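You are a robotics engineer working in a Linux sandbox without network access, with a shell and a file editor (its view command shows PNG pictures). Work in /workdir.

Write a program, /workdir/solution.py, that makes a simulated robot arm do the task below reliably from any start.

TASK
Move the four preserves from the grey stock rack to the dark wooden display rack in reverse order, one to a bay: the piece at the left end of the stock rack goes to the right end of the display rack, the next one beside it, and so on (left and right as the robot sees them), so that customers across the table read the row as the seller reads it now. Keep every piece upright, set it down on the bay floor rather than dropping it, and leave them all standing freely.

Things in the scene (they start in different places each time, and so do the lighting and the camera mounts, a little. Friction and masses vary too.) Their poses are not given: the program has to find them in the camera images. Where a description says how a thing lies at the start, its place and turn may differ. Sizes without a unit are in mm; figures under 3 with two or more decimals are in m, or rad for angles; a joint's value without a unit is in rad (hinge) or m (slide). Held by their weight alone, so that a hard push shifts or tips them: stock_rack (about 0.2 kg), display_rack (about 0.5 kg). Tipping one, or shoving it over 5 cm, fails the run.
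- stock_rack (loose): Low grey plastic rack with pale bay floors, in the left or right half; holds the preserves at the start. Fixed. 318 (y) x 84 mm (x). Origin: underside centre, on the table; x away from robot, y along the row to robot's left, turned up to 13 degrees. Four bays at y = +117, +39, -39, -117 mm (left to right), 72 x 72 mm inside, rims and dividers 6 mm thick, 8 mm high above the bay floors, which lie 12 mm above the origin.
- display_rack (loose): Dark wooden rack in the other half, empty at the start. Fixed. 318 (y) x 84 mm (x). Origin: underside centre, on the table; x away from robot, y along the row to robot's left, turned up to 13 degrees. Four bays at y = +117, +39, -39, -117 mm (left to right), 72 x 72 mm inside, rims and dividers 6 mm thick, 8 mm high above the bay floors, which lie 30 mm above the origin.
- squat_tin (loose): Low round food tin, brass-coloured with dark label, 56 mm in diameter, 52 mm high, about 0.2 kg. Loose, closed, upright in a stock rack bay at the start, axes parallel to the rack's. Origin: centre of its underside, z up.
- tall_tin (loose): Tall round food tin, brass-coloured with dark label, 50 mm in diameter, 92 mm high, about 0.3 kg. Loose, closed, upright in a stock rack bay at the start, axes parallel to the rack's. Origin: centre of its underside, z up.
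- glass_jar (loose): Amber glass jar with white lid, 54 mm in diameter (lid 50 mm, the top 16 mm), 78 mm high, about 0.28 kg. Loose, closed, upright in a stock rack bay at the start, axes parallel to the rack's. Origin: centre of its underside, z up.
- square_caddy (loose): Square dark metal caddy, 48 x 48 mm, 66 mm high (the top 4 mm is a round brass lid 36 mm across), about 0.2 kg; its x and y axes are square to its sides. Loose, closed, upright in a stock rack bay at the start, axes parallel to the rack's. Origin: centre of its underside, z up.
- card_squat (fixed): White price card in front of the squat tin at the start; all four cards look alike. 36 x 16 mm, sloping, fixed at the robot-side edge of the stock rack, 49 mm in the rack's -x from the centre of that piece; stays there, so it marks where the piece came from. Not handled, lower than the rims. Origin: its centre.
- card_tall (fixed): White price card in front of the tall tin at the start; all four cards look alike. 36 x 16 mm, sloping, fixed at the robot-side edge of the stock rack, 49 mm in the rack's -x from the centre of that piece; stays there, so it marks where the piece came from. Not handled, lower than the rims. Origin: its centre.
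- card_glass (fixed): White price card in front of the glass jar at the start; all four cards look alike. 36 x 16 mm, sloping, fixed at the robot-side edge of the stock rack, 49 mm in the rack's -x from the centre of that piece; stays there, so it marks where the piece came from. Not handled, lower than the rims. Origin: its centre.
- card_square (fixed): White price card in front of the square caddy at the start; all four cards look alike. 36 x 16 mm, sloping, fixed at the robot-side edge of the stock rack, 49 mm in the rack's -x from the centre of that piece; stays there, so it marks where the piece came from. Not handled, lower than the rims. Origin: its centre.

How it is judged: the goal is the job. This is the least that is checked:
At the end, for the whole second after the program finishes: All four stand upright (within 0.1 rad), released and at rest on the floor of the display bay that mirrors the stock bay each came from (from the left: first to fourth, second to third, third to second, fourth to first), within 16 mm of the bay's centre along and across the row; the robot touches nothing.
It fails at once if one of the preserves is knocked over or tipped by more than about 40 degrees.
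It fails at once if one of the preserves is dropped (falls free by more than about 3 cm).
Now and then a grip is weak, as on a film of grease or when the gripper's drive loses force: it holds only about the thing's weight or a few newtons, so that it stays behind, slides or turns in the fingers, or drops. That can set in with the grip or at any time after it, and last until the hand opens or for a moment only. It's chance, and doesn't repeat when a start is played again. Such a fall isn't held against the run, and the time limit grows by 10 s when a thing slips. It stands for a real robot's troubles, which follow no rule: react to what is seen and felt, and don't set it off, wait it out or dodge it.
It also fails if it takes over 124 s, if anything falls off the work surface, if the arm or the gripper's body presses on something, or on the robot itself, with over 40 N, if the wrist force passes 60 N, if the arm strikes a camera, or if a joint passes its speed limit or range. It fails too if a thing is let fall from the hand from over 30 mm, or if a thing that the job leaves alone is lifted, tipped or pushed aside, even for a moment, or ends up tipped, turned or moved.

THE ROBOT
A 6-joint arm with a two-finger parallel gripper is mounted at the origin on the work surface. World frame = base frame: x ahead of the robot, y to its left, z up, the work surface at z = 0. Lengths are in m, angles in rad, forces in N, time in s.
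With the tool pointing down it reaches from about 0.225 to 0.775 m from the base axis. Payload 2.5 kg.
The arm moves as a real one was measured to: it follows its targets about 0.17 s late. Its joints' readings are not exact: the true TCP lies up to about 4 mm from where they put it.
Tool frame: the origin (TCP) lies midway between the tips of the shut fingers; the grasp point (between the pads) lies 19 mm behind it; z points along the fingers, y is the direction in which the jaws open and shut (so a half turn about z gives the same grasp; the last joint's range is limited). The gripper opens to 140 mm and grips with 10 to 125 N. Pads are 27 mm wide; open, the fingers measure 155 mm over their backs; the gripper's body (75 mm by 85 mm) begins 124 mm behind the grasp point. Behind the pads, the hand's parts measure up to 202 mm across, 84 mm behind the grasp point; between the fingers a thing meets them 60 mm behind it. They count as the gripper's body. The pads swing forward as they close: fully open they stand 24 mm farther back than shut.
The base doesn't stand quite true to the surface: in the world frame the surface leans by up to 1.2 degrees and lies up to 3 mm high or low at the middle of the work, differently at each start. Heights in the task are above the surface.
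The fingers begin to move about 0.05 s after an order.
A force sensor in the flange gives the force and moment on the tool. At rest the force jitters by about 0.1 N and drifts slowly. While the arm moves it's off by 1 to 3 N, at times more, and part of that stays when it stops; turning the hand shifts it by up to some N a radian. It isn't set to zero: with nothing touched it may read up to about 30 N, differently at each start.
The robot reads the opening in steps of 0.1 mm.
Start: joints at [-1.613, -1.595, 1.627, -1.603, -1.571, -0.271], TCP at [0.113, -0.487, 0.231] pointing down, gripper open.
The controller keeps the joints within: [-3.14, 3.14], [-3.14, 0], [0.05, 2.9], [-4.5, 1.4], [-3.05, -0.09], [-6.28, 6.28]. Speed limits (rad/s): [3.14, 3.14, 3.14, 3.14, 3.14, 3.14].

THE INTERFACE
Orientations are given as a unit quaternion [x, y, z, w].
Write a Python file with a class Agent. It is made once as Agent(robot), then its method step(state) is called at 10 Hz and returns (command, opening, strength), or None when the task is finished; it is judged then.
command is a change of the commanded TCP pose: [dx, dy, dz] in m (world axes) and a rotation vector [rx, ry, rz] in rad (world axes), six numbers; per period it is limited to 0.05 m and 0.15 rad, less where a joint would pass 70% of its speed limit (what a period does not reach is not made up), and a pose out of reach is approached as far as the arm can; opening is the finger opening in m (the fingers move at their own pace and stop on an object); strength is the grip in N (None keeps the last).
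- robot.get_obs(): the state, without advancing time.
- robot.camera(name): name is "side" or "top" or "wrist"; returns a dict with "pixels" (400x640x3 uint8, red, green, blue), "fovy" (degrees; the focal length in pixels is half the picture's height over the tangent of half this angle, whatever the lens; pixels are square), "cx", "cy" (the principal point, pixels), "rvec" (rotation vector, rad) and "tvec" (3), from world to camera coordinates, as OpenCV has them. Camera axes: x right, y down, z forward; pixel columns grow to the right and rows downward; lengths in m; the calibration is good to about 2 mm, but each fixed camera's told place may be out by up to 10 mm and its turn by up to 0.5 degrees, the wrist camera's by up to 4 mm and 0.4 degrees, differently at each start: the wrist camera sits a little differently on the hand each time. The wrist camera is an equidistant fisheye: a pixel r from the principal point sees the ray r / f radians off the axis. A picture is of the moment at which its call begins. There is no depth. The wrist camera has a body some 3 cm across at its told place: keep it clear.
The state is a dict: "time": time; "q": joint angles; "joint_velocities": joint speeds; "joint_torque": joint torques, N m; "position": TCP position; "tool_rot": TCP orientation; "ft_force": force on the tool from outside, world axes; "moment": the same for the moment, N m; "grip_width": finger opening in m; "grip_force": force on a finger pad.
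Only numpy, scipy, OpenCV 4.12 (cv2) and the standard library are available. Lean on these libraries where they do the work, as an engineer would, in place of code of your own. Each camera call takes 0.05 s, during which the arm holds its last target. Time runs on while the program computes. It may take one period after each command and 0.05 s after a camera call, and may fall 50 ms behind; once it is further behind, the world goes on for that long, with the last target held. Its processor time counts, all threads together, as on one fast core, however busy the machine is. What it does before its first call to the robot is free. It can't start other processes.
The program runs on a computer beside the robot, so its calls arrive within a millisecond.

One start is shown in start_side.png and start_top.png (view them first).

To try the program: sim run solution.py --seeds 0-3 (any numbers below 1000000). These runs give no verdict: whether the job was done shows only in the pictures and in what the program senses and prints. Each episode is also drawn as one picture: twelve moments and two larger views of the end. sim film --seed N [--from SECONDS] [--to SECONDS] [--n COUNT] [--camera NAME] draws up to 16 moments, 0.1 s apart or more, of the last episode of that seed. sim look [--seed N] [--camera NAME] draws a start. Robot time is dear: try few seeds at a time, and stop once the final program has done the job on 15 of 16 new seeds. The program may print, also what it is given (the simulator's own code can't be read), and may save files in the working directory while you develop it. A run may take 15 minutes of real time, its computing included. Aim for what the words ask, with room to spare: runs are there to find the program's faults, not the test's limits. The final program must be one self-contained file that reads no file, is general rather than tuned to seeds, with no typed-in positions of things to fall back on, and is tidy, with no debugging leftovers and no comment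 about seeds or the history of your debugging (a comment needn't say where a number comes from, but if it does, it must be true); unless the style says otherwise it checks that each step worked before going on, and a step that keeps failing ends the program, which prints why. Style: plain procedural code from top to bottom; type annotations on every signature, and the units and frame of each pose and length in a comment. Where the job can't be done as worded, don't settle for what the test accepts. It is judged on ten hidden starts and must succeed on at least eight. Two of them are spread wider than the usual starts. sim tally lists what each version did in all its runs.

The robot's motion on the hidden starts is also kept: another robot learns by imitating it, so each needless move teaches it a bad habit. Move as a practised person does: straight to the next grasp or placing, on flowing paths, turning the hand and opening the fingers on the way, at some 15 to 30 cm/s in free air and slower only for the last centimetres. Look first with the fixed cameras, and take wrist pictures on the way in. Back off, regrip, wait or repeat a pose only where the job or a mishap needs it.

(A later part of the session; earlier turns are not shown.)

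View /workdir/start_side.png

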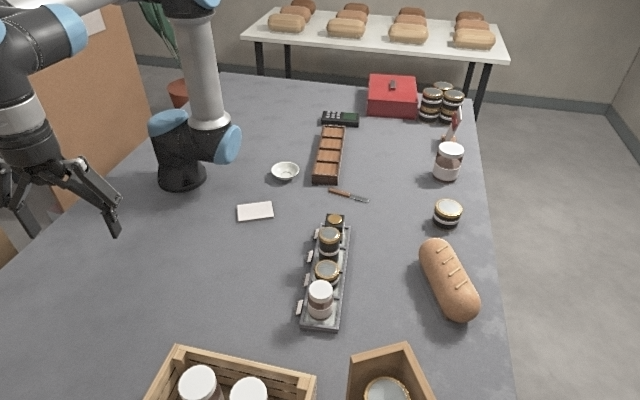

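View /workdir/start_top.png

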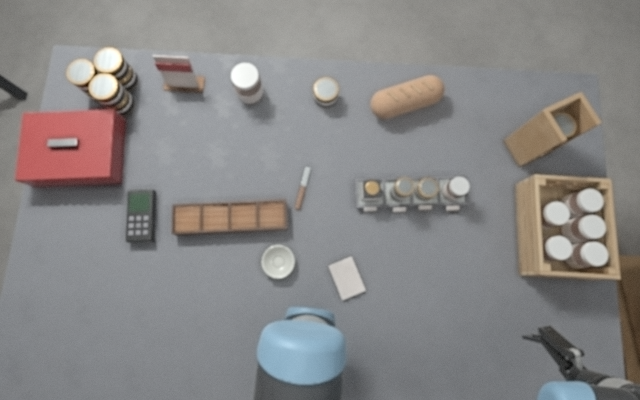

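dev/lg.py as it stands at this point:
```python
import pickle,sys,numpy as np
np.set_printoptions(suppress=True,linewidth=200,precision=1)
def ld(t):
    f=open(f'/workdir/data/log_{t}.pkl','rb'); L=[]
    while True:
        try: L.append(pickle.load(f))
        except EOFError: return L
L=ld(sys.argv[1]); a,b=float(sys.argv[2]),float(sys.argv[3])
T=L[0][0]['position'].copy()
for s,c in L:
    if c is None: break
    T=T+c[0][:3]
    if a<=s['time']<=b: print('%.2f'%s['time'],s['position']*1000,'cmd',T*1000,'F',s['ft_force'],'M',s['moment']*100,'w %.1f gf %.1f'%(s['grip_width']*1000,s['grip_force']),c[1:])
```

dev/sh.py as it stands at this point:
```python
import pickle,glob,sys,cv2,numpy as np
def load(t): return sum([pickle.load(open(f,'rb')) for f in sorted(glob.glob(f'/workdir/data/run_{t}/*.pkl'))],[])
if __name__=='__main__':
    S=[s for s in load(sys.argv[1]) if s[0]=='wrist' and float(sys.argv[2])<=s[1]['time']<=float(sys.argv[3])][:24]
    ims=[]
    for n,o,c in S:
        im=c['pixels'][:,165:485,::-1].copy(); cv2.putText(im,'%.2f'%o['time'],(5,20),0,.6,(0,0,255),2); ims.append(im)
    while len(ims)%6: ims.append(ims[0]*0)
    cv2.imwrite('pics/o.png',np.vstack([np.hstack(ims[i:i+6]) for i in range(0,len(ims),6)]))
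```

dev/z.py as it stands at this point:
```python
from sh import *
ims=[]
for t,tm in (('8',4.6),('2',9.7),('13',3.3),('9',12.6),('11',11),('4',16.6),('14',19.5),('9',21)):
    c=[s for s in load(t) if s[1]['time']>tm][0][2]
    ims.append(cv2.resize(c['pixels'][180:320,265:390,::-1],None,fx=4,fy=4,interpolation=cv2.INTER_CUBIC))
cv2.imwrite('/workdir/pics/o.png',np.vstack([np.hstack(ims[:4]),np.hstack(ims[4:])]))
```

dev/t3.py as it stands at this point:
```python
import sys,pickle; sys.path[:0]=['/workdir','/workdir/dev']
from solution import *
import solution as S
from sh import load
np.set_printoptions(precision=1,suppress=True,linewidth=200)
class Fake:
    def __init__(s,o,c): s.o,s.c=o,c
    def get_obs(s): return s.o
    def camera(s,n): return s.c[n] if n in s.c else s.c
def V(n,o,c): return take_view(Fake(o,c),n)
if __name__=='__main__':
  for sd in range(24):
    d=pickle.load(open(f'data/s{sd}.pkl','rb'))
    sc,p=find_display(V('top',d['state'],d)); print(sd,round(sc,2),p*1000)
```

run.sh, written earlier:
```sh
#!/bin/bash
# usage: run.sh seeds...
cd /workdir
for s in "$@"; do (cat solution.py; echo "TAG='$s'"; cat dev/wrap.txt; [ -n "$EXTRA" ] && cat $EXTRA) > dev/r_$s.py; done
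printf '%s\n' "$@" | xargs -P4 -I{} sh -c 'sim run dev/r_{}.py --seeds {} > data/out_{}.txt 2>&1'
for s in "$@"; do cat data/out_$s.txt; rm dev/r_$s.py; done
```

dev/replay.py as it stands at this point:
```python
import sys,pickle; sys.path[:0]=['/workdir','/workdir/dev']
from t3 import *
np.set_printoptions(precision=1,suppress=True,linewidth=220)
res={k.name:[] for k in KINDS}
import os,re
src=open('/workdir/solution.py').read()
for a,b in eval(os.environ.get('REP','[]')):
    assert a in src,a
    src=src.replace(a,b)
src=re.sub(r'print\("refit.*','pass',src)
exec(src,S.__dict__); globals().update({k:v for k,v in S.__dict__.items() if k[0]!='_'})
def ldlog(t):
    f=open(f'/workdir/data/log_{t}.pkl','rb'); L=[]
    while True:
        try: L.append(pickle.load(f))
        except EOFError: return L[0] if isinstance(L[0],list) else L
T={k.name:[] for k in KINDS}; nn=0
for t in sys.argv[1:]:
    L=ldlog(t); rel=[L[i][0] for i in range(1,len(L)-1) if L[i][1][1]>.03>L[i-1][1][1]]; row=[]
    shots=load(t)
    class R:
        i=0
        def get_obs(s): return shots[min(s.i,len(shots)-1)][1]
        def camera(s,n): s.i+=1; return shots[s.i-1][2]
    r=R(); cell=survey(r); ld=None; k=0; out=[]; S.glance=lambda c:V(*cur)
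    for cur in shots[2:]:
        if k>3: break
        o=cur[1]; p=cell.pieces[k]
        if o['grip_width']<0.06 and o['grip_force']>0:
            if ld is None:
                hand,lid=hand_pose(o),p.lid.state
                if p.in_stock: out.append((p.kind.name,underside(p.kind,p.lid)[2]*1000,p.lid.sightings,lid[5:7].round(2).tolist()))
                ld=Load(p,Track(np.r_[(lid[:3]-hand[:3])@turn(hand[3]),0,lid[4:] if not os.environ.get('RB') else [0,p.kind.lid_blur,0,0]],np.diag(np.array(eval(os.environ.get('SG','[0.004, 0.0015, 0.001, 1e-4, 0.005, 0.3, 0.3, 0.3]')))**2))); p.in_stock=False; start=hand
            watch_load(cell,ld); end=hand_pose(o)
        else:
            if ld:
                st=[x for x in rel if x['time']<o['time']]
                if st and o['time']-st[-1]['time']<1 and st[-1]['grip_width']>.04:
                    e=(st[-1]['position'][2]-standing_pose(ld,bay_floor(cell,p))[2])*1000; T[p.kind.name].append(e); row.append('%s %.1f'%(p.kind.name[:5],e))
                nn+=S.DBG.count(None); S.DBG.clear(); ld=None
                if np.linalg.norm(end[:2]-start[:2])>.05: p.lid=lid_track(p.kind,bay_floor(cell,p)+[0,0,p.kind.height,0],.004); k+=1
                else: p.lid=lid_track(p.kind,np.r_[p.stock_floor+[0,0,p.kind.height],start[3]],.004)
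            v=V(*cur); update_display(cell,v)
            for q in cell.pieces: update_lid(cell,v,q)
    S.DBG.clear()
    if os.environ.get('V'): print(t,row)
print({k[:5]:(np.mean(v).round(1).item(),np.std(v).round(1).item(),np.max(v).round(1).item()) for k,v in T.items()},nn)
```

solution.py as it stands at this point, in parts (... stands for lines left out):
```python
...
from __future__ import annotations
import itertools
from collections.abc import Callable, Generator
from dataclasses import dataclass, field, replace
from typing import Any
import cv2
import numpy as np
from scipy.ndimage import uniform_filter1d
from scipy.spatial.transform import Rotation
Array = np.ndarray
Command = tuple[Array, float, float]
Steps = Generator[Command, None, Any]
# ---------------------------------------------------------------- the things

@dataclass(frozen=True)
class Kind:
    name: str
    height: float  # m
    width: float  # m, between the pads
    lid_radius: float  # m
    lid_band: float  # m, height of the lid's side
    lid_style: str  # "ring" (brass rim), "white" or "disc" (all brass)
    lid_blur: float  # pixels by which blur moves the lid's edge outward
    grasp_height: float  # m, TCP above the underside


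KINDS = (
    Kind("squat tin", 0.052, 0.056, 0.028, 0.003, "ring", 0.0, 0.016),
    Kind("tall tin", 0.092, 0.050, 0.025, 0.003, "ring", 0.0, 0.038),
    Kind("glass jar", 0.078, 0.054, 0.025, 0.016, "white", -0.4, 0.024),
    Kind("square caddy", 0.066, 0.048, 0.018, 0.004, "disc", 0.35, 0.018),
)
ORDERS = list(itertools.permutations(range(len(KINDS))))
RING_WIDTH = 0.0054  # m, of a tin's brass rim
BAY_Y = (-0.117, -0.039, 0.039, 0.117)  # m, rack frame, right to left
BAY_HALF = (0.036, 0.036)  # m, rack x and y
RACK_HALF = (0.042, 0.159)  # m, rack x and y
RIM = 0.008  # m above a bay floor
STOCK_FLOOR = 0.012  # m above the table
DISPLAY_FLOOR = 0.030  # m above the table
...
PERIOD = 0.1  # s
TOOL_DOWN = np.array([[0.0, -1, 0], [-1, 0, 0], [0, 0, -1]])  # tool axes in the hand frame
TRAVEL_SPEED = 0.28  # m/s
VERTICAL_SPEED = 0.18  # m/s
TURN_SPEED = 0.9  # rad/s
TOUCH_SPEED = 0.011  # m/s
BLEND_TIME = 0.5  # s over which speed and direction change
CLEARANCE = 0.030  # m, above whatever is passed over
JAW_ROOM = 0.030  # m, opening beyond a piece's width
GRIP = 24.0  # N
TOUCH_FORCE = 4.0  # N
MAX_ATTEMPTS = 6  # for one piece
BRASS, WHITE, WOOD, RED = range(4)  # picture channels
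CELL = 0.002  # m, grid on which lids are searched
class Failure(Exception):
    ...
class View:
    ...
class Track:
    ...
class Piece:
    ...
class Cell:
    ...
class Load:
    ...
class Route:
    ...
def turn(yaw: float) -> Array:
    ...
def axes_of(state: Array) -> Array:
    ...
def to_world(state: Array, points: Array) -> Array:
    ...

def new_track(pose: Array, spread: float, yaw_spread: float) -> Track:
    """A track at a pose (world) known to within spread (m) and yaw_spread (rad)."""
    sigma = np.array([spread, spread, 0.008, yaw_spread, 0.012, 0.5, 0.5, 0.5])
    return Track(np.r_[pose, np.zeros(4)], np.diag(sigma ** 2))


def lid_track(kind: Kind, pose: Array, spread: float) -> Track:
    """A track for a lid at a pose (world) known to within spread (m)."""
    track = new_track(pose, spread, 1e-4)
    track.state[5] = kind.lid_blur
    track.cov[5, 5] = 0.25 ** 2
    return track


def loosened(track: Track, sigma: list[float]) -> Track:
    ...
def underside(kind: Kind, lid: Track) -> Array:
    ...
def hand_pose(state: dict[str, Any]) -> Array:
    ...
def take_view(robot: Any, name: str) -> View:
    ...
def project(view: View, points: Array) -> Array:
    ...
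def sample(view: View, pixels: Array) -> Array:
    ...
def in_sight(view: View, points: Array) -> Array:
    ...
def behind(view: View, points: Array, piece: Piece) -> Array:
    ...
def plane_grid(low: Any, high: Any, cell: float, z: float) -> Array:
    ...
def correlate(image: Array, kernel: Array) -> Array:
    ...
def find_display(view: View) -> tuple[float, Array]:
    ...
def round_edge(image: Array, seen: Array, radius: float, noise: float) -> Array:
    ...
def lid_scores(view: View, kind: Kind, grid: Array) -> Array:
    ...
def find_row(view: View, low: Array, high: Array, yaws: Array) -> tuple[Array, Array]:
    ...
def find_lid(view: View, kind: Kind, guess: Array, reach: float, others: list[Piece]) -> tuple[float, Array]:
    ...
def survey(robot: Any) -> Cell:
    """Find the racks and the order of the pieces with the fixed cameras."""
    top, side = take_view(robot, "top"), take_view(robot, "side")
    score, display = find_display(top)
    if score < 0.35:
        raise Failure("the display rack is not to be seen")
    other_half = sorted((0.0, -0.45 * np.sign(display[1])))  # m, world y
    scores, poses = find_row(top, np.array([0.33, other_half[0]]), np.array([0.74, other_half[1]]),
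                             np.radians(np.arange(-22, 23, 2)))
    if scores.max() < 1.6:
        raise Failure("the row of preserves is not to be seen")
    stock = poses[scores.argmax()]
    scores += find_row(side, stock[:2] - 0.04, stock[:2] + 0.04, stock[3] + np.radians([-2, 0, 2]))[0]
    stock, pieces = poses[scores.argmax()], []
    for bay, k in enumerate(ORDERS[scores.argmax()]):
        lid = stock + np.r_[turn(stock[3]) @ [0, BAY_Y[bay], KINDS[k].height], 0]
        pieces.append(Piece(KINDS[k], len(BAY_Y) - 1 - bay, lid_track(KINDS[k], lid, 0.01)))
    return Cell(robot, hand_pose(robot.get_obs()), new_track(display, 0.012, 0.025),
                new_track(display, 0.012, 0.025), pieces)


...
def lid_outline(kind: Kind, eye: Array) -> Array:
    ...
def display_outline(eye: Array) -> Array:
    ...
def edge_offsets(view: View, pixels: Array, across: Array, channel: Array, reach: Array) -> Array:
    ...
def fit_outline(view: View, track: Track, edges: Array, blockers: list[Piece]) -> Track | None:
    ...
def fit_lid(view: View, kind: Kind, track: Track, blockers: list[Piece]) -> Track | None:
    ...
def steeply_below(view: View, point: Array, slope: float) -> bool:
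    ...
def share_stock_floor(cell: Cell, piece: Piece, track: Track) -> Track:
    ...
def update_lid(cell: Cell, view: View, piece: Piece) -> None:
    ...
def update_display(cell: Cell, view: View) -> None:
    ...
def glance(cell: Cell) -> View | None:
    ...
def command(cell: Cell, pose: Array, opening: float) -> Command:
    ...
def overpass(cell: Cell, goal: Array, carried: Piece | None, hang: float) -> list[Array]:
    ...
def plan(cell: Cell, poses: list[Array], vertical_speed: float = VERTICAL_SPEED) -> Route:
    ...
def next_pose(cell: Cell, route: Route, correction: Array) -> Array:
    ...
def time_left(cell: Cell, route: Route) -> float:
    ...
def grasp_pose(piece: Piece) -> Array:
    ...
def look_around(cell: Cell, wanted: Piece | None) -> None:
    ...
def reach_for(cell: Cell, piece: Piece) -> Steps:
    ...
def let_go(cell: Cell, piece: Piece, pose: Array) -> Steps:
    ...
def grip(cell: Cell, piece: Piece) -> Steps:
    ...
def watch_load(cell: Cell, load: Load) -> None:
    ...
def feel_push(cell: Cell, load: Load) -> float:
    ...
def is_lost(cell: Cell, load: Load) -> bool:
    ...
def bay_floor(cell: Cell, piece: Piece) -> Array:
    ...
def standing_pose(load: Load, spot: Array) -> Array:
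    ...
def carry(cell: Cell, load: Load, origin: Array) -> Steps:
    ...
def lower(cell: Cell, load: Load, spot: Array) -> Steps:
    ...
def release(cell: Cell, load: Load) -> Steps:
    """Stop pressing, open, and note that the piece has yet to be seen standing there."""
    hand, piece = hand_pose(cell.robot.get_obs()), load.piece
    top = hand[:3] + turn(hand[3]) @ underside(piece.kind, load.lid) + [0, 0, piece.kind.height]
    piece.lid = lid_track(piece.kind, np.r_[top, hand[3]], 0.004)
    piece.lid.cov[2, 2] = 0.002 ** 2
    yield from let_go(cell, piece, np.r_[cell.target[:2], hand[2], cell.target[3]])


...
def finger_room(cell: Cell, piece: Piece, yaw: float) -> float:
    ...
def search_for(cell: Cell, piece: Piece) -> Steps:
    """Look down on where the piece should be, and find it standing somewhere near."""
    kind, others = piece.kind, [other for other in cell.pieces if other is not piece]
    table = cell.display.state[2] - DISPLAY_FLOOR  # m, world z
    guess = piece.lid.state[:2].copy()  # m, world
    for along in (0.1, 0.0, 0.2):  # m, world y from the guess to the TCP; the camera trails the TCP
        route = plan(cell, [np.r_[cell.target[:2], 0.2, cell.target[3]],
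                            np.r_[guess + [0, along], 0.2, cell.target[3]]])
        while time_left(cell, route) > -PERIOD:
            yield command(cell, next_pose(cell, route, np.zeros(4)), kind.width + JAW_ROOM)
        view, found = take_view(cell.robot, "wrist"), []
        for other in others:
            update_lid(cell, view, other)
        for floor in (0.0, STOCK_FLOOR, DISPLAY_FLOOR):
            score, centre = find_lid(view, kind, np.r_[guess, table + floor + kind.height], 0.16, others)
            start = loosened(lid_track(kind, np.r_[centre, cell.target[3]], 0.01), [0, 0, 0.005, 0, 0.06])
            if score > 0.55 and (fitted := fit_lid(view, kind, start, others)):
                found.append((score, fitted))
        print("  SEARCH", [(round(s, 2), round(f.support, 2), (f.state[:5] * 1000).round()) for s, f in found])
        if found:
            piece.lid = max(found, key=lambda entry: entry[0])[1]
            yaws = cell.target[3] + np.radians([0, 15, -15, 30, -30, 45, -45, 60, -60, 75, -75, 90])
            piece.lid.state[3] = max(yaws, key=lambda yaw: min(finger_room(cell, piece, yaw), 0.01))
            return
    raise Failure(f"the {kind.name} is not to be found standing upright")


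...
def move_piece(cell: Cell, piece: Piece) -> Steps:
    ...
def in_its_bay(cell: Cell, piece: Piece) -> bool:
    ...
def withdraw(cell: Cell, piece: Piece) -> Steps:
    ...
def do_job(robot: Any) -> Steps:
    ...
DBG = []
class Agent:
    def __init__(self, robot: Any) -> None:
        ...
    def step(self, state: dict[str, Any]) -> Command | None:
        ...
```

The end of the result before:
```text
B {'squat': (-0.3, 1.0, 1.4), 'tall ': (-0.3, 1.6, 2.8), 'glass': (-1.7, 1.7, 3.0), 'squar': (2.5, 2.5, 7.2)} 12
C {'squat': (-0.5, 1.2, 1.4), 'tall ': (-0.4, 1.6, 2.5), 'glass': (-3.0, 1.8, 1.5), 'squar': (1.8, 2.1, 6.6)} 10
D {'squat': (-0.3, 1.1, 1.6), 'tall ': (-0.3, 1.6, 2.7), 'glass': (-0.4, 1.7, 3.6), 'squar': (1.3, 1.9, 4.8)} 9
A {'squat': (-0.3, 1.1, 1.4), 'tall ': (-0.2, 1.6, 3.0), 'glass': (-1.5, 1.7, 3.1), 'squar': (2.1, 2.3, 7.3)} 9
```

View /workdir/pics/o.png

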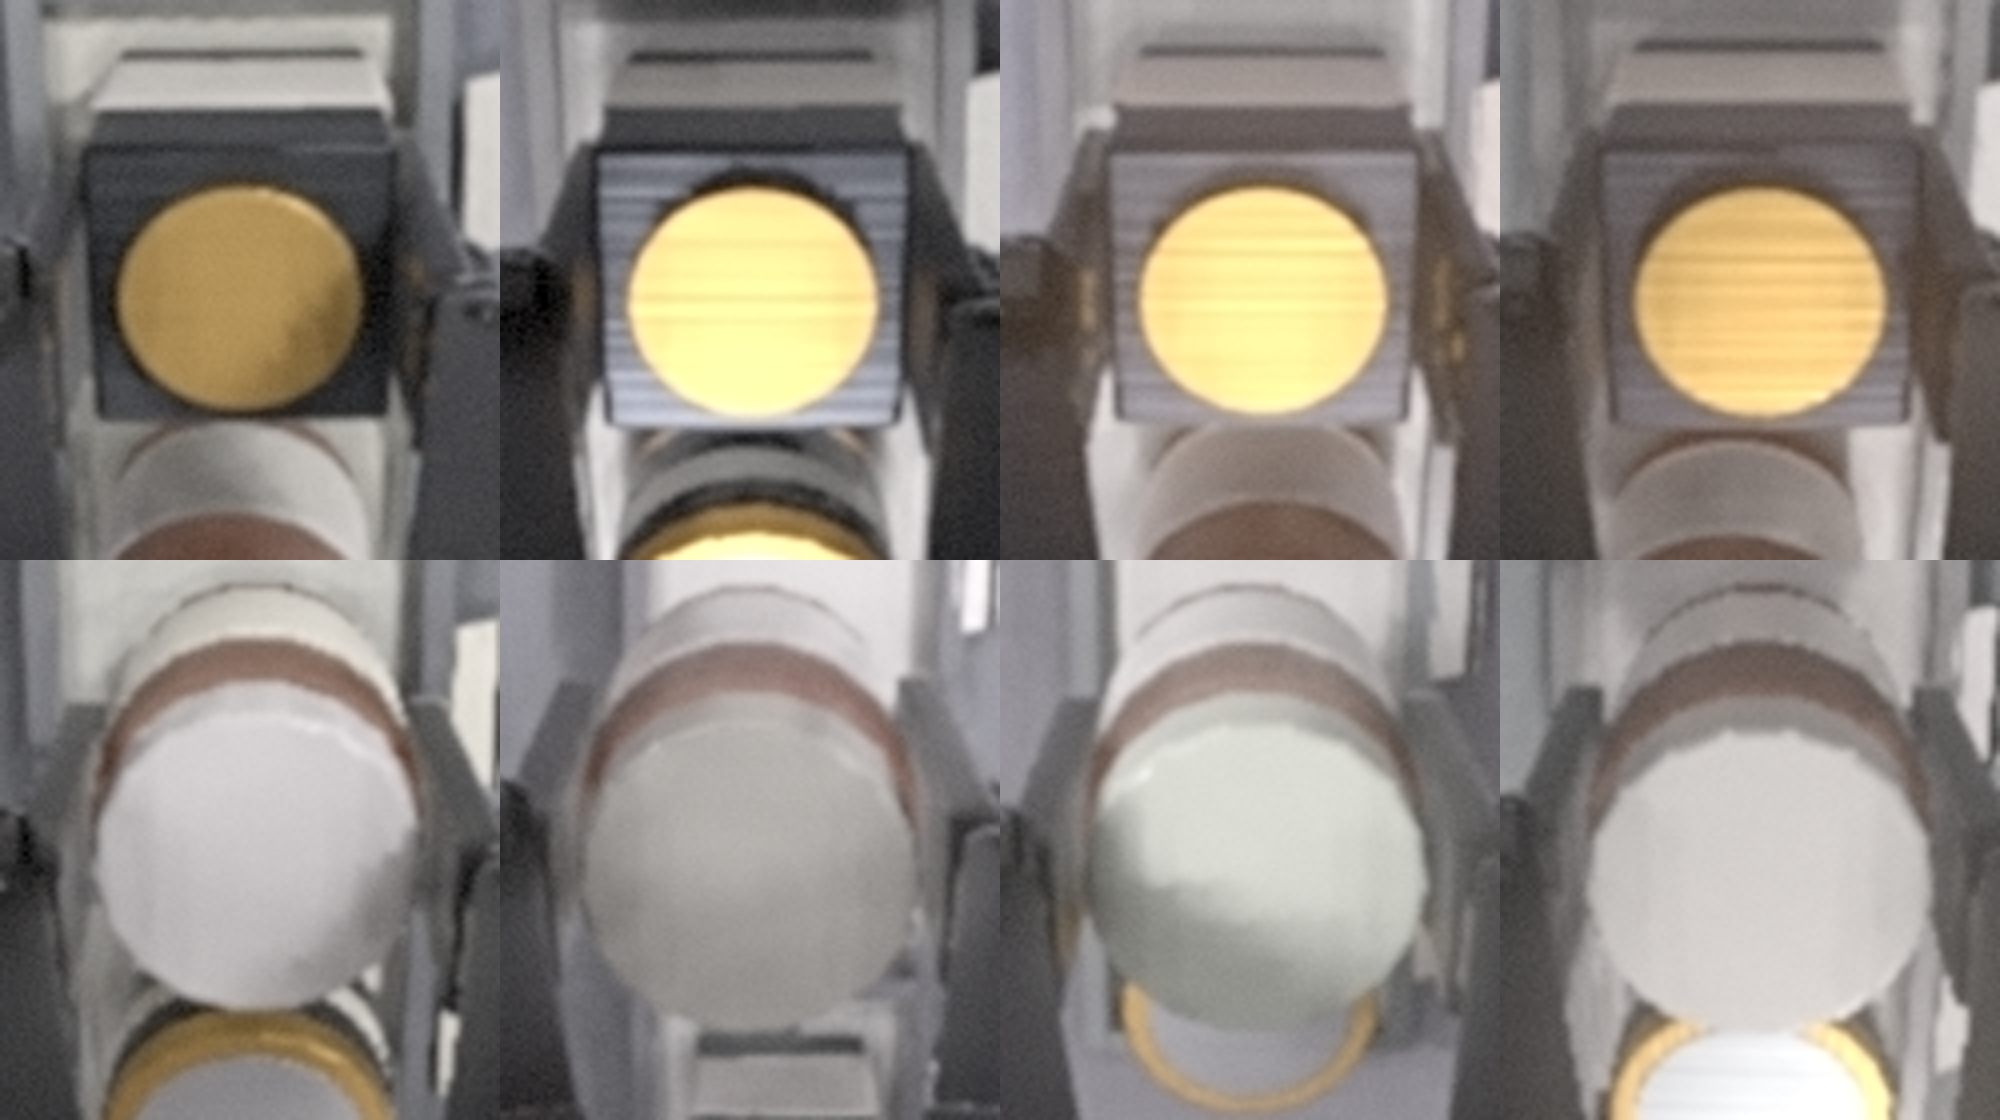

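```bash
cd /workdir; python3 - <<'E'
s=open('solution.py').read()
def rep(a,b):
    global s
    assert a in s,a
    s=s.replace(a,b)
rep("    lid_blur: float  # pixels by which blur moves the lid's edge outward\n","")
rep("    lid_radius: float  # m\n    lid_band: float  # m, height of the lid's side\n","    lid_radius: float  # m, as it shows in the pictures\n    lid_band: float  # m, how far the lid's colour goes down the side\n")
rep('"ring", 0.0, ','"ring", ');rep('0.025, 0.016, "white", -0.4,','0.0246, 0.016, "white",');rep('0.018, 0.004, "disc", 0.35,','0.0187, 0.002, "disc",')
rep("    track.state[5] = kind.lid_blur\n","")
rep("def lid_track(kind: Kind, pose","def lid_track(pose"); s=s.replace("lid_track(KINDS[k], ","lid_track(").replace("lid_track(piece.kind, ","lid_track(").replace("lid_track(kind, ","lid_track(")
open('solution.py','w').write(s)
E
sed -i 's/lid_track(p.kind,/lid_track(/g' dev/replay.py
export OMP_NUM_THREADS=1; SS="0 1 2 3 4 7 8 9 10 11 12 13 14"; python3 dev/replay.py $SS; time dev/run.sh 15 16 17 18 19 20 21 23
```

```text
{'squat': (-0.4, 1.1, 1.5), 'tall ': (-0.4, 1.6, 2.4), 'glass': (-0.9, 1.7, 3.1), 'squar': (0.6, 1.8, 4.3)} 11
seed 15: ran (34.09 s, 0.14 s of it while the program computed)
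  peaks (forces smoothed over 0.04 s; joint_speed as a share of its limit): {'wrist_N': 14.7, 'joint_speed': 0.36}
  printed:
    refit display 0.9333333333333333 0.5714285714285714 [-0.002  -0.0009 -0.0016]
    4.24 tall tin [457.3  85.6  18.3] [ 0.   -0.15  0.45] 5
    refit display 0.9473684210526315 0.6896551724137931 [-0.0013 -0.005   0.0017]
      touch 14.7 gap 1.5 [53, 53, 52, 52, 51, 51, 51, 50]
    9.99 square caddy [468.  166.8  18.9] [ 0.   -0.32  0.  ] 6
      touch 13.5 gap 0.9 [47, 46, 46, 45, 45, 45, 45, 45, 45, 45, 45, 45, 45]
    17.49 squat tin [487.9 238.2  18.1] [ 0.01 -0.12  0.2 ] 3
      touch 7.9 gap -0.6 [35, 35, 35, 34, 34, 34, 34, 34, 33, 33, 33, 34, 33, 33]
    26.29 glass jar [504.2 318.9  17.3] [ 0.   -0.09  0.  ] 4
      touch 7.0 gap -0.7 [None, None, None, None, None, None, None, None, None, None, None, None, None, 54, None, None]
      final tall tin [-1.9  0.4 -4.2] 0.008 4
      final square caddy [-1.  -1.4 -2.3] -0.002 3
      final squat tin [-0.4 -0.9 -0.4] 0.009 5
      final glass jar [-0.6 -0.  -1.3] -0.0 5
    All four preserves stand in their display bays.
seed 15 drawn, picture: /workdir/pics/film_49_15.png
1 run
seed 16: ran (31.89 s, 0.14 s of it while the program computed)
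  peaks (forces smoothed over 0.04 s; joint_speed as a share of its limit): {'wrist_N': 21.92, 'joint_speed': 0.23}
  printed:
    3.44 squat tin [ 592.  -379.8   19.2] [0.   0.04 0.04] 5
      touch 20.2 gap -1.5 [36, 35, 35, 35, 35, 35, 35, 35, 35, 35, 36, 35, 35, 36, 35, 35]
    12.19 tall tin [ 595.4 -303.1   18.2] [ 0.01 -0.17 -0.12] 10
      touch 15.1 gap -0.3 [53, 53, 53, 53, 53, 53, 53, 53, 53, 54, 54, 54, 53]
    19.69 square caddy [ 604.5 -221.2   18.3] [-0.   -0.22  0.  ] 16
      touch 13.7 gap 0.7 [47, 47, 47, 47, 47, 47, 47, 47, 47, 47, 47]
    26.19 glass jar [ 609.7 -149.9   17.4] [ 0.01 -0.13  0.61] 20
      touch 10.2 gap 0.3 [54, 53, 54, 53, 53, 54, 54, 54]
      final squat tin [-0.7 -0.8  0.3] 0.004 4
      final tall tin [-0.7 -0.1 -1.6] 0.004 3
      final square caddy [ 0.1 -0.2  0.4] -0.002 5
      final glass jar [-0.1 -0.2 -0.2] -0.001 5
    All four preserves stand in their display bays.
seed 16 drawn, picture: /workdir/pics/film_50_16.png
1 run
seed 17: ran (32.99 s, 0.14 s of it while the program computed)
  peaks (forces smoothed over 0.04 s; joint_speed as a share of its limit): {'wrist_N': 11.74, 'joint_speed': 0.31}
  printed:
    3.99 square caddy [489.6   3.7  14.7] [-0.  0.  0.] 4
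      touch 8.1 gap -3.6 [48, 48, 47, 47, 48, 48, 48]
    9.44 glass jar [495.2  77.7  14.7] [0.   0.1  0.17] 6
      touch 11.4 gap -3.6 [54, 54, 54, 54, 54, 53, 54, 54, 54, 54, 54]
    16.79 tall tin [502.1 161.1  15.8] [ 0.    0.07 -0.35] 3
      touch 11.3 gap -4.9 [54, 54, 53, 53, 53, 53, 53, 53, 53, 53, 53, 53, 53]
    24.99 squat tin [498.3 235.3  17.6] [ 0.01  0.25 -0.11] 4
      touch 5.9 gap -4.2 [36, 35, 35, 35, 35, 35, 35, 35, 35, 35, 35, 35, 35, 35, 35, 35]
      final square caddy [-4.5 -0.2 -2.8] 0.004 8
      final glass jar [-1.7 -0.6 -3.5] -0.0 3
      final tall tin [-1.1 -0.8 -4.2] 0.008 3
      final squat tin [-0.4 -0.8 -2.8] 0.011 5
    All four preserves stand in their display bays.
seed 17 drawn, picture: /workdir/pics/film_51_17.png
1 run
seed 18: ran (32.71 s, 0.16 s of it while the program computed)
  peaks (forces smoothed over 0.04 s; joint_speed as a share of its limit): {'wrist_N': 13.11, 'joint_speed': 0.25}
  printed:
    3.76 glass jar [ 616.  -263.7   16.4] [-0.   -0.03  0.44] 4
      touch 13.6 gap -1.5 [54, 54, 54, 54, 54, 54, 53, 53, 53, 53, 53, 53, 53, 53, 53]
    12.56 square caddy [ 629.7 -190.    16.4] [-0.   0.1  0. ] 11
      touch 11.2 gap -0.5 [48, 48, 48, 48, 48, 48, 48, 48, 48, 48, 48, 46, 46]
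    20.21 squat tin [ 646.1 -110.1   16.8] [ 0.    0.21 -0.18] 14
      touch 11.3 gap -0.3 [36, 36, 36, 36, 36, 36, 36, 36, 37, 37, 37, 37]
    27.06 tall tin [652.3 -38.5  18.9] [ 0.   -0.02 -0.23] 16
      touch 12.2 gap 2.9 [53, 53, 53, 53, 53, 53, 54, 54, 54]
      final glass jar [-1.7  1.8 -2.5] 0.0 3
      final square caddy [-1.7  2.6 -1.9] -0.002 3
      final squat tin [-0.6  1.3  0.3] 0.005 5
      final tall tin [-1.6 -0.3  0.5] 0.001 5
    All four preserves stand in their display bays.
seed 18 drawn, picture: /workdir/pics/film_52_18.png
1 run
seed 19: ran (30.59 s, 0.14 s of it while the program computed)
  peaks (forces smoothed over 0.04 s; joint_speed as a share of its limit): {'wrist_N': 9.78, 'joint_speed': 0.28}
  printed:
    3.54 glass jar [ 521.4 -205.1    6.1] [-0.    0.03  0.03] 4
      touch 8.8 gap -0.6 [54, 53, 52, 52, 53, 53, 53, 53, 53, 53, 53, 53, 53, 52, 52]
    11.89 squat tin [ 537.8 -133.    14.3] [ 0.01 -0.08  0.73] 10
      touch 8.1 gap 0.7 [36, 35, 35, 35, 35, 34, 34, 34, 34, 34, 34, 34, 33]
    18.94 tall tin [553.5 -56.3  14.2] [ 0.   -0.21  0.41] 12
      touch 9.4 gap -0.5 [54, 54, 54, 54, 53, 53, 53, 53, 53, 53]
    24.84 square caddy [570.2  21.8  14.1] [0.   0.33 0.  ] 20
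      touch 8.5 gap -4.0 [47, 47, 46, 46, 46, 46, 46]
      final glass jar [-2.2  4.3 -2. ] 0.001 3
      final squat tin [-0.7  5.1 -0.9] 0.008 4
      final tall tin [-1.4  1.5 -1.8] 0.007 5
      final square caddy [-1.5  0.4 -4.4] -0.0 5
    All four preserves stand in their display bays.
seed 19 drawn, picture: /workdir/pics/film_53_19.png
1 run
seed 20: ran (31.19 s, 0.14 s of it while the program computed)
  peaks (forces smoothed over 0.04 s; joint_speed as a share of its limit): {'wrist_N': 20.46, 'joint_speed': 0.24}
  printed:
    3.34 square caddy [ 490.  -277.6   15. ] [-0.   -0.12  0.  ] 4
      touch 4.2 gap -2.7 [48, 47, 48, 48, 48, 48, 48, 48, 48, 48, 48, 48, 48, 48, 48]
    11.84 tall tin [ 483.3 -202.2   15.4] [ 0.01 -0.24 -0.33] 8
      touch 18.6 gap -2.5 [54, 54, 53, 53, 53, 53, 54, 54, 54, 54, 54, 54]
    19.19 squat tin [ 483.2 -126.8   14.9] [ 0.01 -0.13 -0.08] 14
      touch 17.8 gap -2.7 [36, 36, 36, 36, 35, 36, 36, 36, 36, 36, 36]
    25.54 glass jar [484.4 -44.4  14.8] [ 0.   -0.15  0.56] 20
      touch 14.7 gap -2.9 [53, 53, 53, 53, 53, 53, 53]
      final square caddy [-1.  -0.1 -4.4] -0.002 3
      final tall tin [-0.5  0.9 -4. ] 0.002 3
      final squat tin [ 0.5  0.7 -1.7] 0.011 7
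      final glass jar [ 0.6  0.9 -3.3] -0.0 5
    All four preserves stand in their display bays.
seed 20 drawn, picture: /workdir/pics/film_54_20.png
1 run
seed 21: ran (29.75 s, 0.15 s of it while the program computed)
  peaks (forces smoothed over 0.04 s; joint_speed as a share of its limit): {'wrist_N': 14.9, 'joint_speed': 0.32}
  printed:
    4.25 square caddy [457.6  82.8  13.2] [-0.   -0.17  0.  ] 5
      touch 8.9 gap 0.6 [47, 47, 47, 47, 47, 47, 47]
    9.40 tall tin [468.8 163.7  13.6] [0.   0.07 0.01] 5
      touch 14.9 gap 2.6 [54, 53, 53, 53, 52, 52, 52, 52, 52, 53]
    15.55 glass jar [482.1 239.7  13.2] [-0.   -0.11  0.49] 4
      touch 15.8 gap 3.5 [53, 53, 53, 52, 52, 52, 52, 52, 52, 53, 52, 53, 53]
    22.75 squat tin [498.  309.6  12.7] [ 0.   -0.07  0.16] 5
      touch 14.1 gap 3.3 [35, 35, 35, 35, 34, 34, 34, 34, 34, 35, 35, 34, 35, 35]
      final square caddy [-2.  -2.1  1.1] -0.003 12
      final tall tin [-1.8 -2.1  1.4] 0.003 6
      final glass jar [-0.3 -1.1  2.6] -0.0 4
      final squat tin [ 0.2 -0.3  2.6] -0.003 5
    All four preserves stand in their display bays.
seed 21 drawn, picture: /workdir/pics/film_55_21.png
1 run
seed 23: ran (38.46 s, 0.16 s of it while the program computed)
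  peaks (forces smoothed over 0.04 s; joint_speed as a share of its limit): {'wrist_N': 12.68, 'joint_speed': 0.28}
  printed:
    4.46 tall tin [577.   99.3  16.3] [ 0.   -0.06 -0.18] 4
      touch 0.8 gap 2.6 [54, 52, 36]
    The grip on the tall tin gave way; put it back to grip again. 5.5083
    6.31 tall tin [576.1  99.5  15.8] [-0.   -0.32 -0.82] 2
      touch 5.9 gap -1.8 [53, 52, 34, 19]
    The grip on the tall tin gave way; put it back to grip again. 7.5083
    8.41 tall tin [576.1  97.7  15.4] [-0.   -0.28 -0.78] 2
      touch 6.0 gap -1.8 [54, 53, 53, 53, 53, 53, 53, 53, 53]
    14.51 squat tin [590.6 176.   17.1] [0.01 0.11 0.1 ] 9
      touch 12.2 gap 1.1 [35, 35, 35, 34, 34, 34, 34, 34, 34, 34, 34, 34, 35]
    22.36 glass jar [601.  250.5  16.8] [-0.   -0.05  0.47] 3
      touch 7.1 gap 0.0 [54, 53, 53, 53, 53, 53, 53, 52, 52, 52, 52, 52, 53, 52]
    30.71 square caddy [614.2 328.3  16.6] [-0.   -0.28  0.  ] 3
      touch 6.9 gap 1.2 [47, 47, 47, 47, 47, 47, 47, 47, 47, 47, 47, 47, 47, 47, 47, 47, 47]
      final tall tin [-3.4 -3.1 -0.5] -0.004 4
      final squat tin [-1.3 -2.3  0.1] 0.005 3
      final glass jar [-1.1 -1.   0.4] -0.0 4
      final square caddy [-0.9  0.2 -0.7] -0.006 5
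    All four preserves stand in their display bays.
seed 23 drawn, picture: /workdir/pics/film_56_23.png
1 run

real	4m9.546s
user	0m0.292s
sys	0m0.107s
```

```bash
cd /workdir; python3 dev/lg.py 23 4.4 8.8 | cut -c1-90,118-; cat > dev/z.py <<'E'
from sh import *
ims=[]
for t,tm in (('15',25.2),('15',25.6),('15',26.3),('15',28.5),('19',2.3),('19',2.55),('19',2.8),('19',3.7)):
    c=[s for s in load(t) if s[1]['time']>tm][0][2]
    ims.append(cv2.resize(c['pixels'][150:320,265:390,::-1],None,fx=4,fy=4,interpolation=cv2.INTER_CUBIC))
cv2.imwrite('/workdir/pics/o.png',np.vstack([np.hstack(ims[:4]),np.hstack(ims[4:])]))
E
python3 dev/z.py;  REP="[('    piece.lid = fitted\n','    piece.lid = fitted; print(kind.name,underside(kind,fitted)*1000,round(fitted.support,2))\n'),('        cell.display = fitted or','        print(\"D\",fitted and (fitted.state[:5]*1000,round(fitted.support,2)))\n        cell.display = fitted or')]" V=1 python3 dev/replay.py 19 | head -70
```

View /workdir/pics/o.png

```text
4.46 [576.9  99.3  55.4] cmd [577.   99.3  54.3] F [-8.   3.2 -0.7] M [-0.5 -1.3  4.7] w 8
4.56 [577.   99.3  54.6] cmd [577.   99.3  54.3] F [-7.4  3.7 -0.7] M [-0.2 -2.   4.7] w 7
4.66 [577.3  99.3  54.8] cmd [577.   99.3  58.1] F [-4.3  4.3  0.6] M [  9.2 -84.6   6.5] 
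4.81 [577.2  99.3  54.9] cmd [577.   99.3  65.1] F [-7.1  3.2 -2. ] M [ -1.7 -19.1   4. ] 
4.91 [576.8  99.3  56.8] cmd [577.5  98.   82.4] F [-8.3  2.9 -2.9] M [ -2.6 -12.7   4.3] 
5.06 [576.9  99.2  64.2] cmd [578.1  99.3  75.9] F [-7.7  3.8 -2.4] M [ -0.7 -10.4   6. ] 
5.16 [577.5  98.7  73.5] cmd [578.1  99.2  74.8] F [-8.   2.8 -0.2] M [ 0.6 13.8  4.2] w 4
5.31 [578.  99.  76.] cmd [578.1  99.2  73.7] F [-8.4  3.4 -0.2] M [-4.4 30.8  4.9] w 49.4
5.41 [578.1  99.2  75.3] cmd [578.1  99.2  75.3] F [-9.   3.2 -0.2] M [ 0.4 33.3  5.8] w 4
5.51 [578.1  99.2  74.5] cmd [578.   99.2  73.7] F [-8.3  3.3 -1.3] M [0.7 0.1 4.6] w 59.3
5.66 [578.2  99.2  74.9] cmd [577.6  99.2  69.5] F [-8.3  3.6 -0.9] M [-0.7  0.6  6. ] w 8
5.76 [578.1  99.2  74. ] cmd [577.   99.4  63. ] F [-7.9  4.3 -0.1] M [-0.9 -1.1  5.7] w 8
5.91 [577.7  99.2  70.2] cmd [576.6  99.4  58.7] F [-7.5  3.7 -0.1] M [ 1.  -1.1  6.6] w 8
6.01 [577.3  99.3  65.9] cmd [576.2  99.5  54.8] F [-8.4  3.3  0.2] M [-0.3 -1.9  5.2] w 8
6.11 [576.9  99.4  61.4] cmd [576.1  99.5  53.8] F [-7.7  2.7 -0.4] M [-2.1 -2.6  1.6] w 8
6.21 [576.5  99.5  57.4] cmd [576.1  99.5  53.8] F [-7.4  3.2 -0.6] M [ 0.7 -1.6  3.9] w 8
6.31 [576.2  99.5  55. ] cmd [576.1  99.5  53.8] F [-7.3  3.7 -0.4] M [ 0.4 -1.5  6. ] w 8
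6.41 [576.1  99.5  54.2] cmd [576.1  99.5  53.8] F [-7.3  2.9 -0.1] M [-1.2 -3.1  3.8] w 7
6.51 [576.5  99.5  54.2] cmd [576.1  99.5  57.7] F [-5.   3.9  0.9] M [  6.1 -51.8   3.9] 
6.66 [576.3  99.5  54.4] cmd [576.1  99.5  64.7] F [-7.1  2.9 -2.7] M [ -0.9 -17.8   4. ] 
6.76 [575.8  99.5  56.2] cmd [576.6  98.4  82.1] F [-8.3  2.9 -4.4] M [-0.1 -0.7  3.3] w 4
6.91 [575.9  99.4  63.6] cmd [579.1  92.3  94.3] F [-7.9  3.3 -5.1] M [ 2.6 -0.7  3.4] w 4
7.01 [576.4  98.4  74.3] cmd [577.3  99.3  89.3] F [-8.6  4.2 -3.9] M [10.1  7.8  4.8] w 4
7.16 [578.5  94.5  89.1] cmd [577.3  99.3  85.8] F [-7.3  2.4 -2.2] M [-17.8  -8.    5.9] 
7.26 [578.1  96.6  89.8] cmd [577.3  99.1  84.7] F [-7.8  2.   2.7] M [-35.9  14.6   2.3] 
7.41 [577.8  98.7  87.2] cmd [577.3  99.1  87.2] F [-5.9  2.5  2.7] M [-21.1 -49.3   4.4] 
7.51 [577.4  99.   85.8] cmd [577.3  99.1  85.6] F [-7.3  3.5 -0.6] M [2.2 0.5 2.1] w 58.3
7.66 [577.4  99.1  86.6] cmd [577.1  98.8  80.4] F [-7.   3.2 -0.6] M [ 0.3 -2.   4.5] w 8
7.76 [577.4  99.   85.8] cmd [576.7  98.4  70.2] F [-7.6  3.6  0.1] M [-0.4 -0.5  3.9] w 8
7.91 [577.2  98.9  81. ] cmd [576.5  98.2  63.4] F [-8.2  3.4  0.3] M [-2.1 -1.8  6. ] w 8
8.01 [577.   98.6  74.7] cmd [576.3  97.9  57.1] F [-7.5  3.1 -0.3] M [-1.  -5.3  2. ] w 8
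8.11 [576.7  98.3  67.5] cmd [576.2  97.8  53.7] F [-7.4  3.7 -1. ] M [ 0.6 -0.8  3.2] w 8
8.21 [576.4  98.1  61.1] cmd [576.1  97.7  53.4] F [-8.   3.6 -1. ] M [-1.3 -0.2  5.3] w 8
8.31 [576.2  97.9  56.6] cmd [576.1  97.7  53.4] F [-7.8  3.4 -0.7] M [-0.2 -2.4  5.8] w 8
8.41 [576.1  97.8  54.4] cmd [576.1  97.7  53.4] F [-7.9  3.1 -0.7] M [ 1.4 -0.2  3.4] w 8
8.51 [576.1  97.7  53.7] cmd [576.1  97.7  53.4] F [-7.   3.6 -0.7] M [-0.3 -0.2  6.7] w 7
8.61 [576.5  97.7  53.9] cmd [576.1  97.7  57.2] F [-4.5  4.1  0.2] M [  8.5 -62.3   6.8] 
8.76 [576.3  97.8  54. ] cmd [576.1  97.7  64.3] F [-6.8  3.3 -2.5] M [  0.7 -15.8   6.5] 
glass jar [ 523.9 -205.5   12.1] 0.6
squat tin [ 542.  -130.8   12.2] 0.97
glass jar [ 521.8 -205.3    8.5] 0.69
squat tin [ 540.8 -131.6   12.7] 0.95
glass jar [ 521.6 -205.2    6.9] 0.77
squat tin [ 540.1 -132.1   12.5] 0.78
glass jar [ 521.4 -205.1    6.1] 0.88
squat tin [ 539.6 -132.2   11.7] 0.8
squat tin [ 538.7 -126.9   11.6] 0.81
squat tin [ 538.3 -126.9   11.8] 0.78
tall tin [554.4 -50.4  11.4] 0.74
D None
tall tin [553.9 -50.6  11.9] 0.73
square caddy [571.9  27.1  12.1] 0.71
D None
square caddy [571.6  27.1  12.2] 0.62
D (array([624.6, 263.6,  32.6,  10.5,  -0.4]), np.float64(0.74))
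D (array([623.7, 263.4,  33.9,  11.3,  -4.6]), np.float64(0.85))
D (array([623.2, 263.4,  34.3,  12. ,  -6.1]), np.float64(0.83))
D (array([622.7, 263.4,  34.5,  12.7,  -6.4]), np.float64(0.87))
D (array([622.4, 263.4,  34.7,  12.7,  -6.1]), np.float64(0.86))
D (array([622.2, 263.3,  34.8,  12.5,  -5.7]), np.float64(0.78))
glass jar [621.1 380.2  33.9] 0.83
D (array([622.2, 263.3,  34.9,  12.1,  -4.6]), np.float64(0.88))
glass jar [621.1 380.3  34.2] 0.85
D (array([622.2, 263.3,  34.9,  11.9,  -3.2]), np.float64(0.89))
glass jar [621.  380.4  34.5] 0.83
D (array([622.6, 263.8,  35.7,  11.6,  -4.4]), np.float64(0.75))
D (array([623. , 263.6,  35.3,  12. ,  -2.6]), np.float64(0.64))
square caddy [569.7  20.9  12.3] 0.73
D None
tall tin [551.7 -58.7  12.1] 0.73
square caddy [570.   20.8  12.4] 0.58
squat tin [ 536.  -134.6   11.9] 0.85
tall tin [552.2 -58.3  12.6] 0.56
square caddy [570.4  20.8  12.6] 0.54
squat tin [ 536.5 -134.4   12.2] 0.58
tall tin [552.9 -58.2  13. ] 0.66
square caddy [570.9  20.7  12.7] 0.6
squat tin [ 537.3 -133.5   13.7] 0.85
tall tin [553.6 -58.2  13.5] 0.77
squat tin [ 537.8 -133.    14.3] 0.82
square caddy [573.8  27.8  12.6] 1.0
D None
tall tin [554.1 -50.6  13.5] 0.72
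square caddy [573.1  26.8  13.1] 0.52
D None
tall tin [553.9 -50.1  13.2] 0.78
square caddy [571.6  27.4  13.2] 0.6
D (array([623.5, 263.8,  35.2,  12.7,  -2.5]), np.float64(0.62))
square caddy [571.4  27.5  13.2] 0.69
D (array([623.8, 263.5,  35.2,  12.5,  -1.9]), np.float64(0.75))
D (array([623.5, 263.5,  35.2,  11.9,  -1.8]), np.float64(0.85))
D (array([623.2, 263.5,  35.2,  11.6,  -1.9]), np.float64(0.87))
D (array([623. , 263.4,  35.3,  11.1,  -1.6]), np.float64(0.78))
squat tin [623.2 303.4  34.6] 0.88
D (array([623. , 263.4,  35.3,  11. ,  -1.1]), np.float64(0.85))
squat tin [623.2 303.6  34.5] 0.89
D (array([623. , 263.5,  35.4,  10.9,  -0.3]), np.float64(0.92))
squat tin [623.2 303.8  34.5] 0.93
D (array([623.3, 262.7,  35.8,  11.2,  -0.4]), np.float64(0.68))
square caddy [569.7  21.2  13.2] 0.73
D None
tall tin [551.9 -57.2  13.2] 0.75
square caddy [570.1  21.2  13.2] 0.58
tall tin [552.4 -57.1  13.2] 0.66
square caddy [570.5  21.   13.2] 0.65
tall tin [553.  -56.7  13.8] 0.88
square caddy [570.9  21.1  13.6] 0.73
tall tin [553.5 -56.3  14.2] 0.77
```

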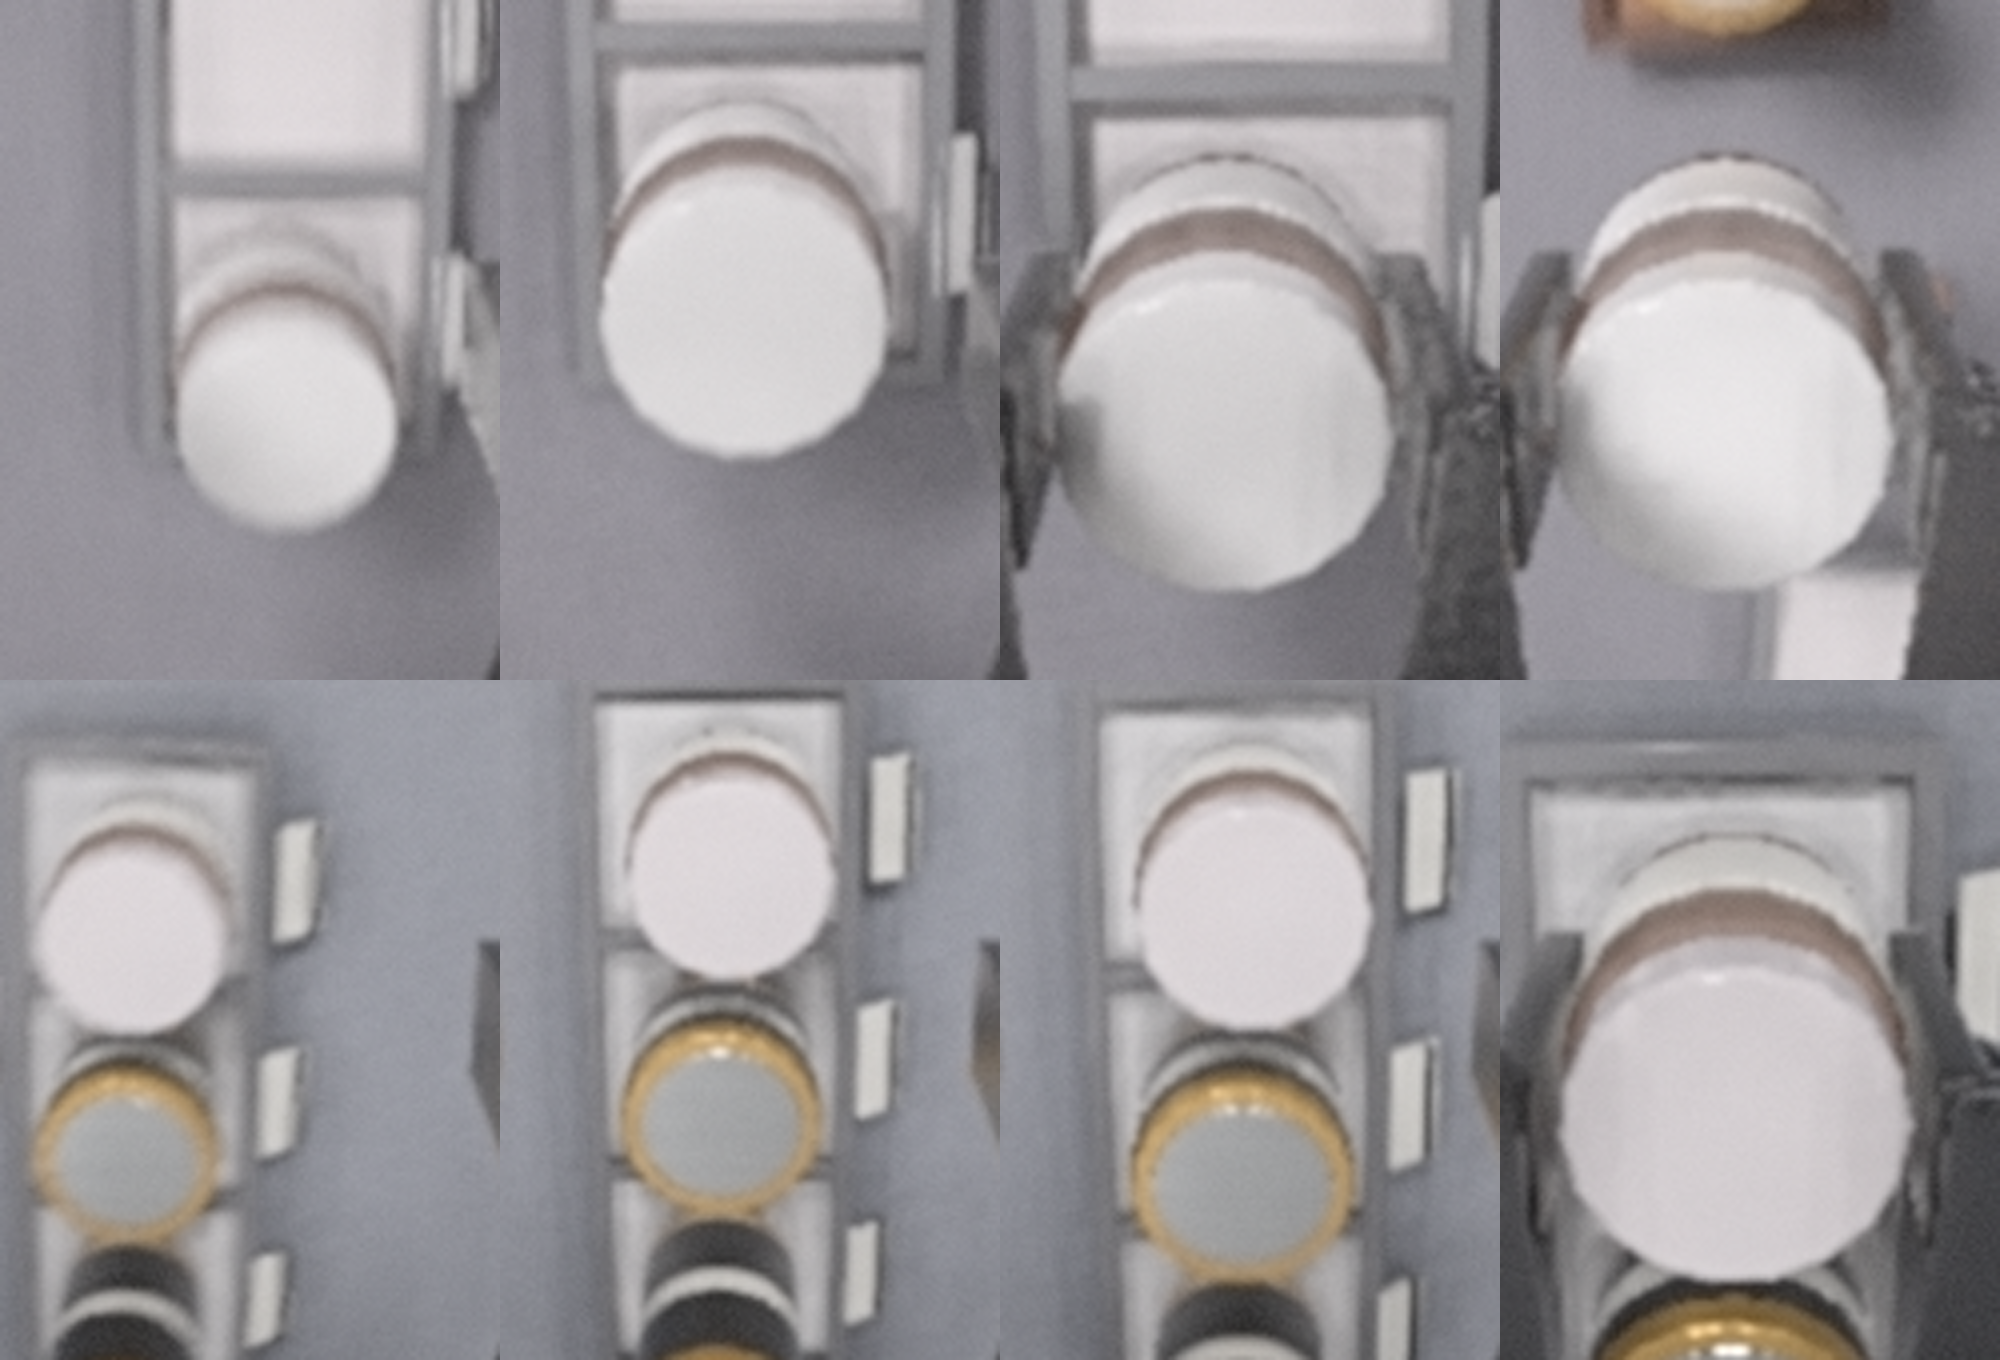

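```bash
cd /workdir; cat > dev/lag.py <<'E'
import sys; sys.path[:0]=['/workdir','/workdir/dev']
from t3 import *
from scipy.interpolate import CubicSpline
def ldlog(t):
    f=open(f'/workdir/data/log_{t}.pkl','rb'); L=[]
    while True:
        try: L.append(pickle.load(f))
        except EOFError: return L[0] if isinstance(L[0],list) else L
for t in sys.argv[1:]:
    shots=load(t); L=ldlog(t); sp=CubicSpline([s['time'] for s,c in L],[s['position'] for s,c in L])
    class R:
        i=0
        def get_obs(s): return shots[min(s.i,len(shots)-1)][1]
        def camera(s,n): s.i+=1; return shots[s.i-1][2]
    cell=survey(R())
    if cell.display.state[1]<0: continue
    p=cell.pieces[3]; g=p.lid.state[:4].copy(); A=[];b=[]
    for cur in shots[2:]:
        if cur[1]['time']>22: break
        v=V(*cur)
        if not steeply_below(v,g[:3],.55) or not in_sight(v,g[None,:3])[0]: continue
        sc,c=find_lid(v,p.kind,g[:3],.025,[])
        if sc<.7: continue
        tr=lid_track(np.r_[c,g[3]],.005); tr.cov[2,2]=1e-10
        f=fit_lid(v,p.kind,tr,[])
        if not f: continue
        vel=sp(cur[1]['time'],1); ray=(g[:3]-v.eye); ray=ray/-ray[2]
        A.append([1,vel[1]+vel[2]*ray[1],ray[1]]); b.append(f.state[1]*1000)
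    A=np.array(A); x=np.linalg.lstsq(A,b,rcond=None)[0]
    print(t,len(b),'lag ms %.1f'%x[1],'res',np.std(A@x-b).round(2),'bright',shots[5][2]['pixels'].mean().round())
E
python3 dev/lag.py 1 3 7 9 12 13 14 16 18 19 20
```

```text
1 11 lag ms 0.1 res 0.05 bright 140.0
3 15 lag ms -0.0 res 0.12 bright 128.0
7 13 lag ms 0.2 res 0.13 bright 125.0
9 13 lag ms 4.8 res 0.08 bright 134.0
12 10 lag ms 0.2 res 0.03 bright 138.0
13 18 lag ms -0.0 res 0.11 bright 143.0
14 12 lag ms 0.1 res 0.05 bright 141.0
16 11 lag ms -0.0 res 0.16 bright 137.0
18 6 lag ms 6.5 res 0.18 bright 148.0
19 13 lag ms 10.7 res 0.41 bright 135.0
20 11 lag ms 0.3 res 0.13 bright 141.0
```

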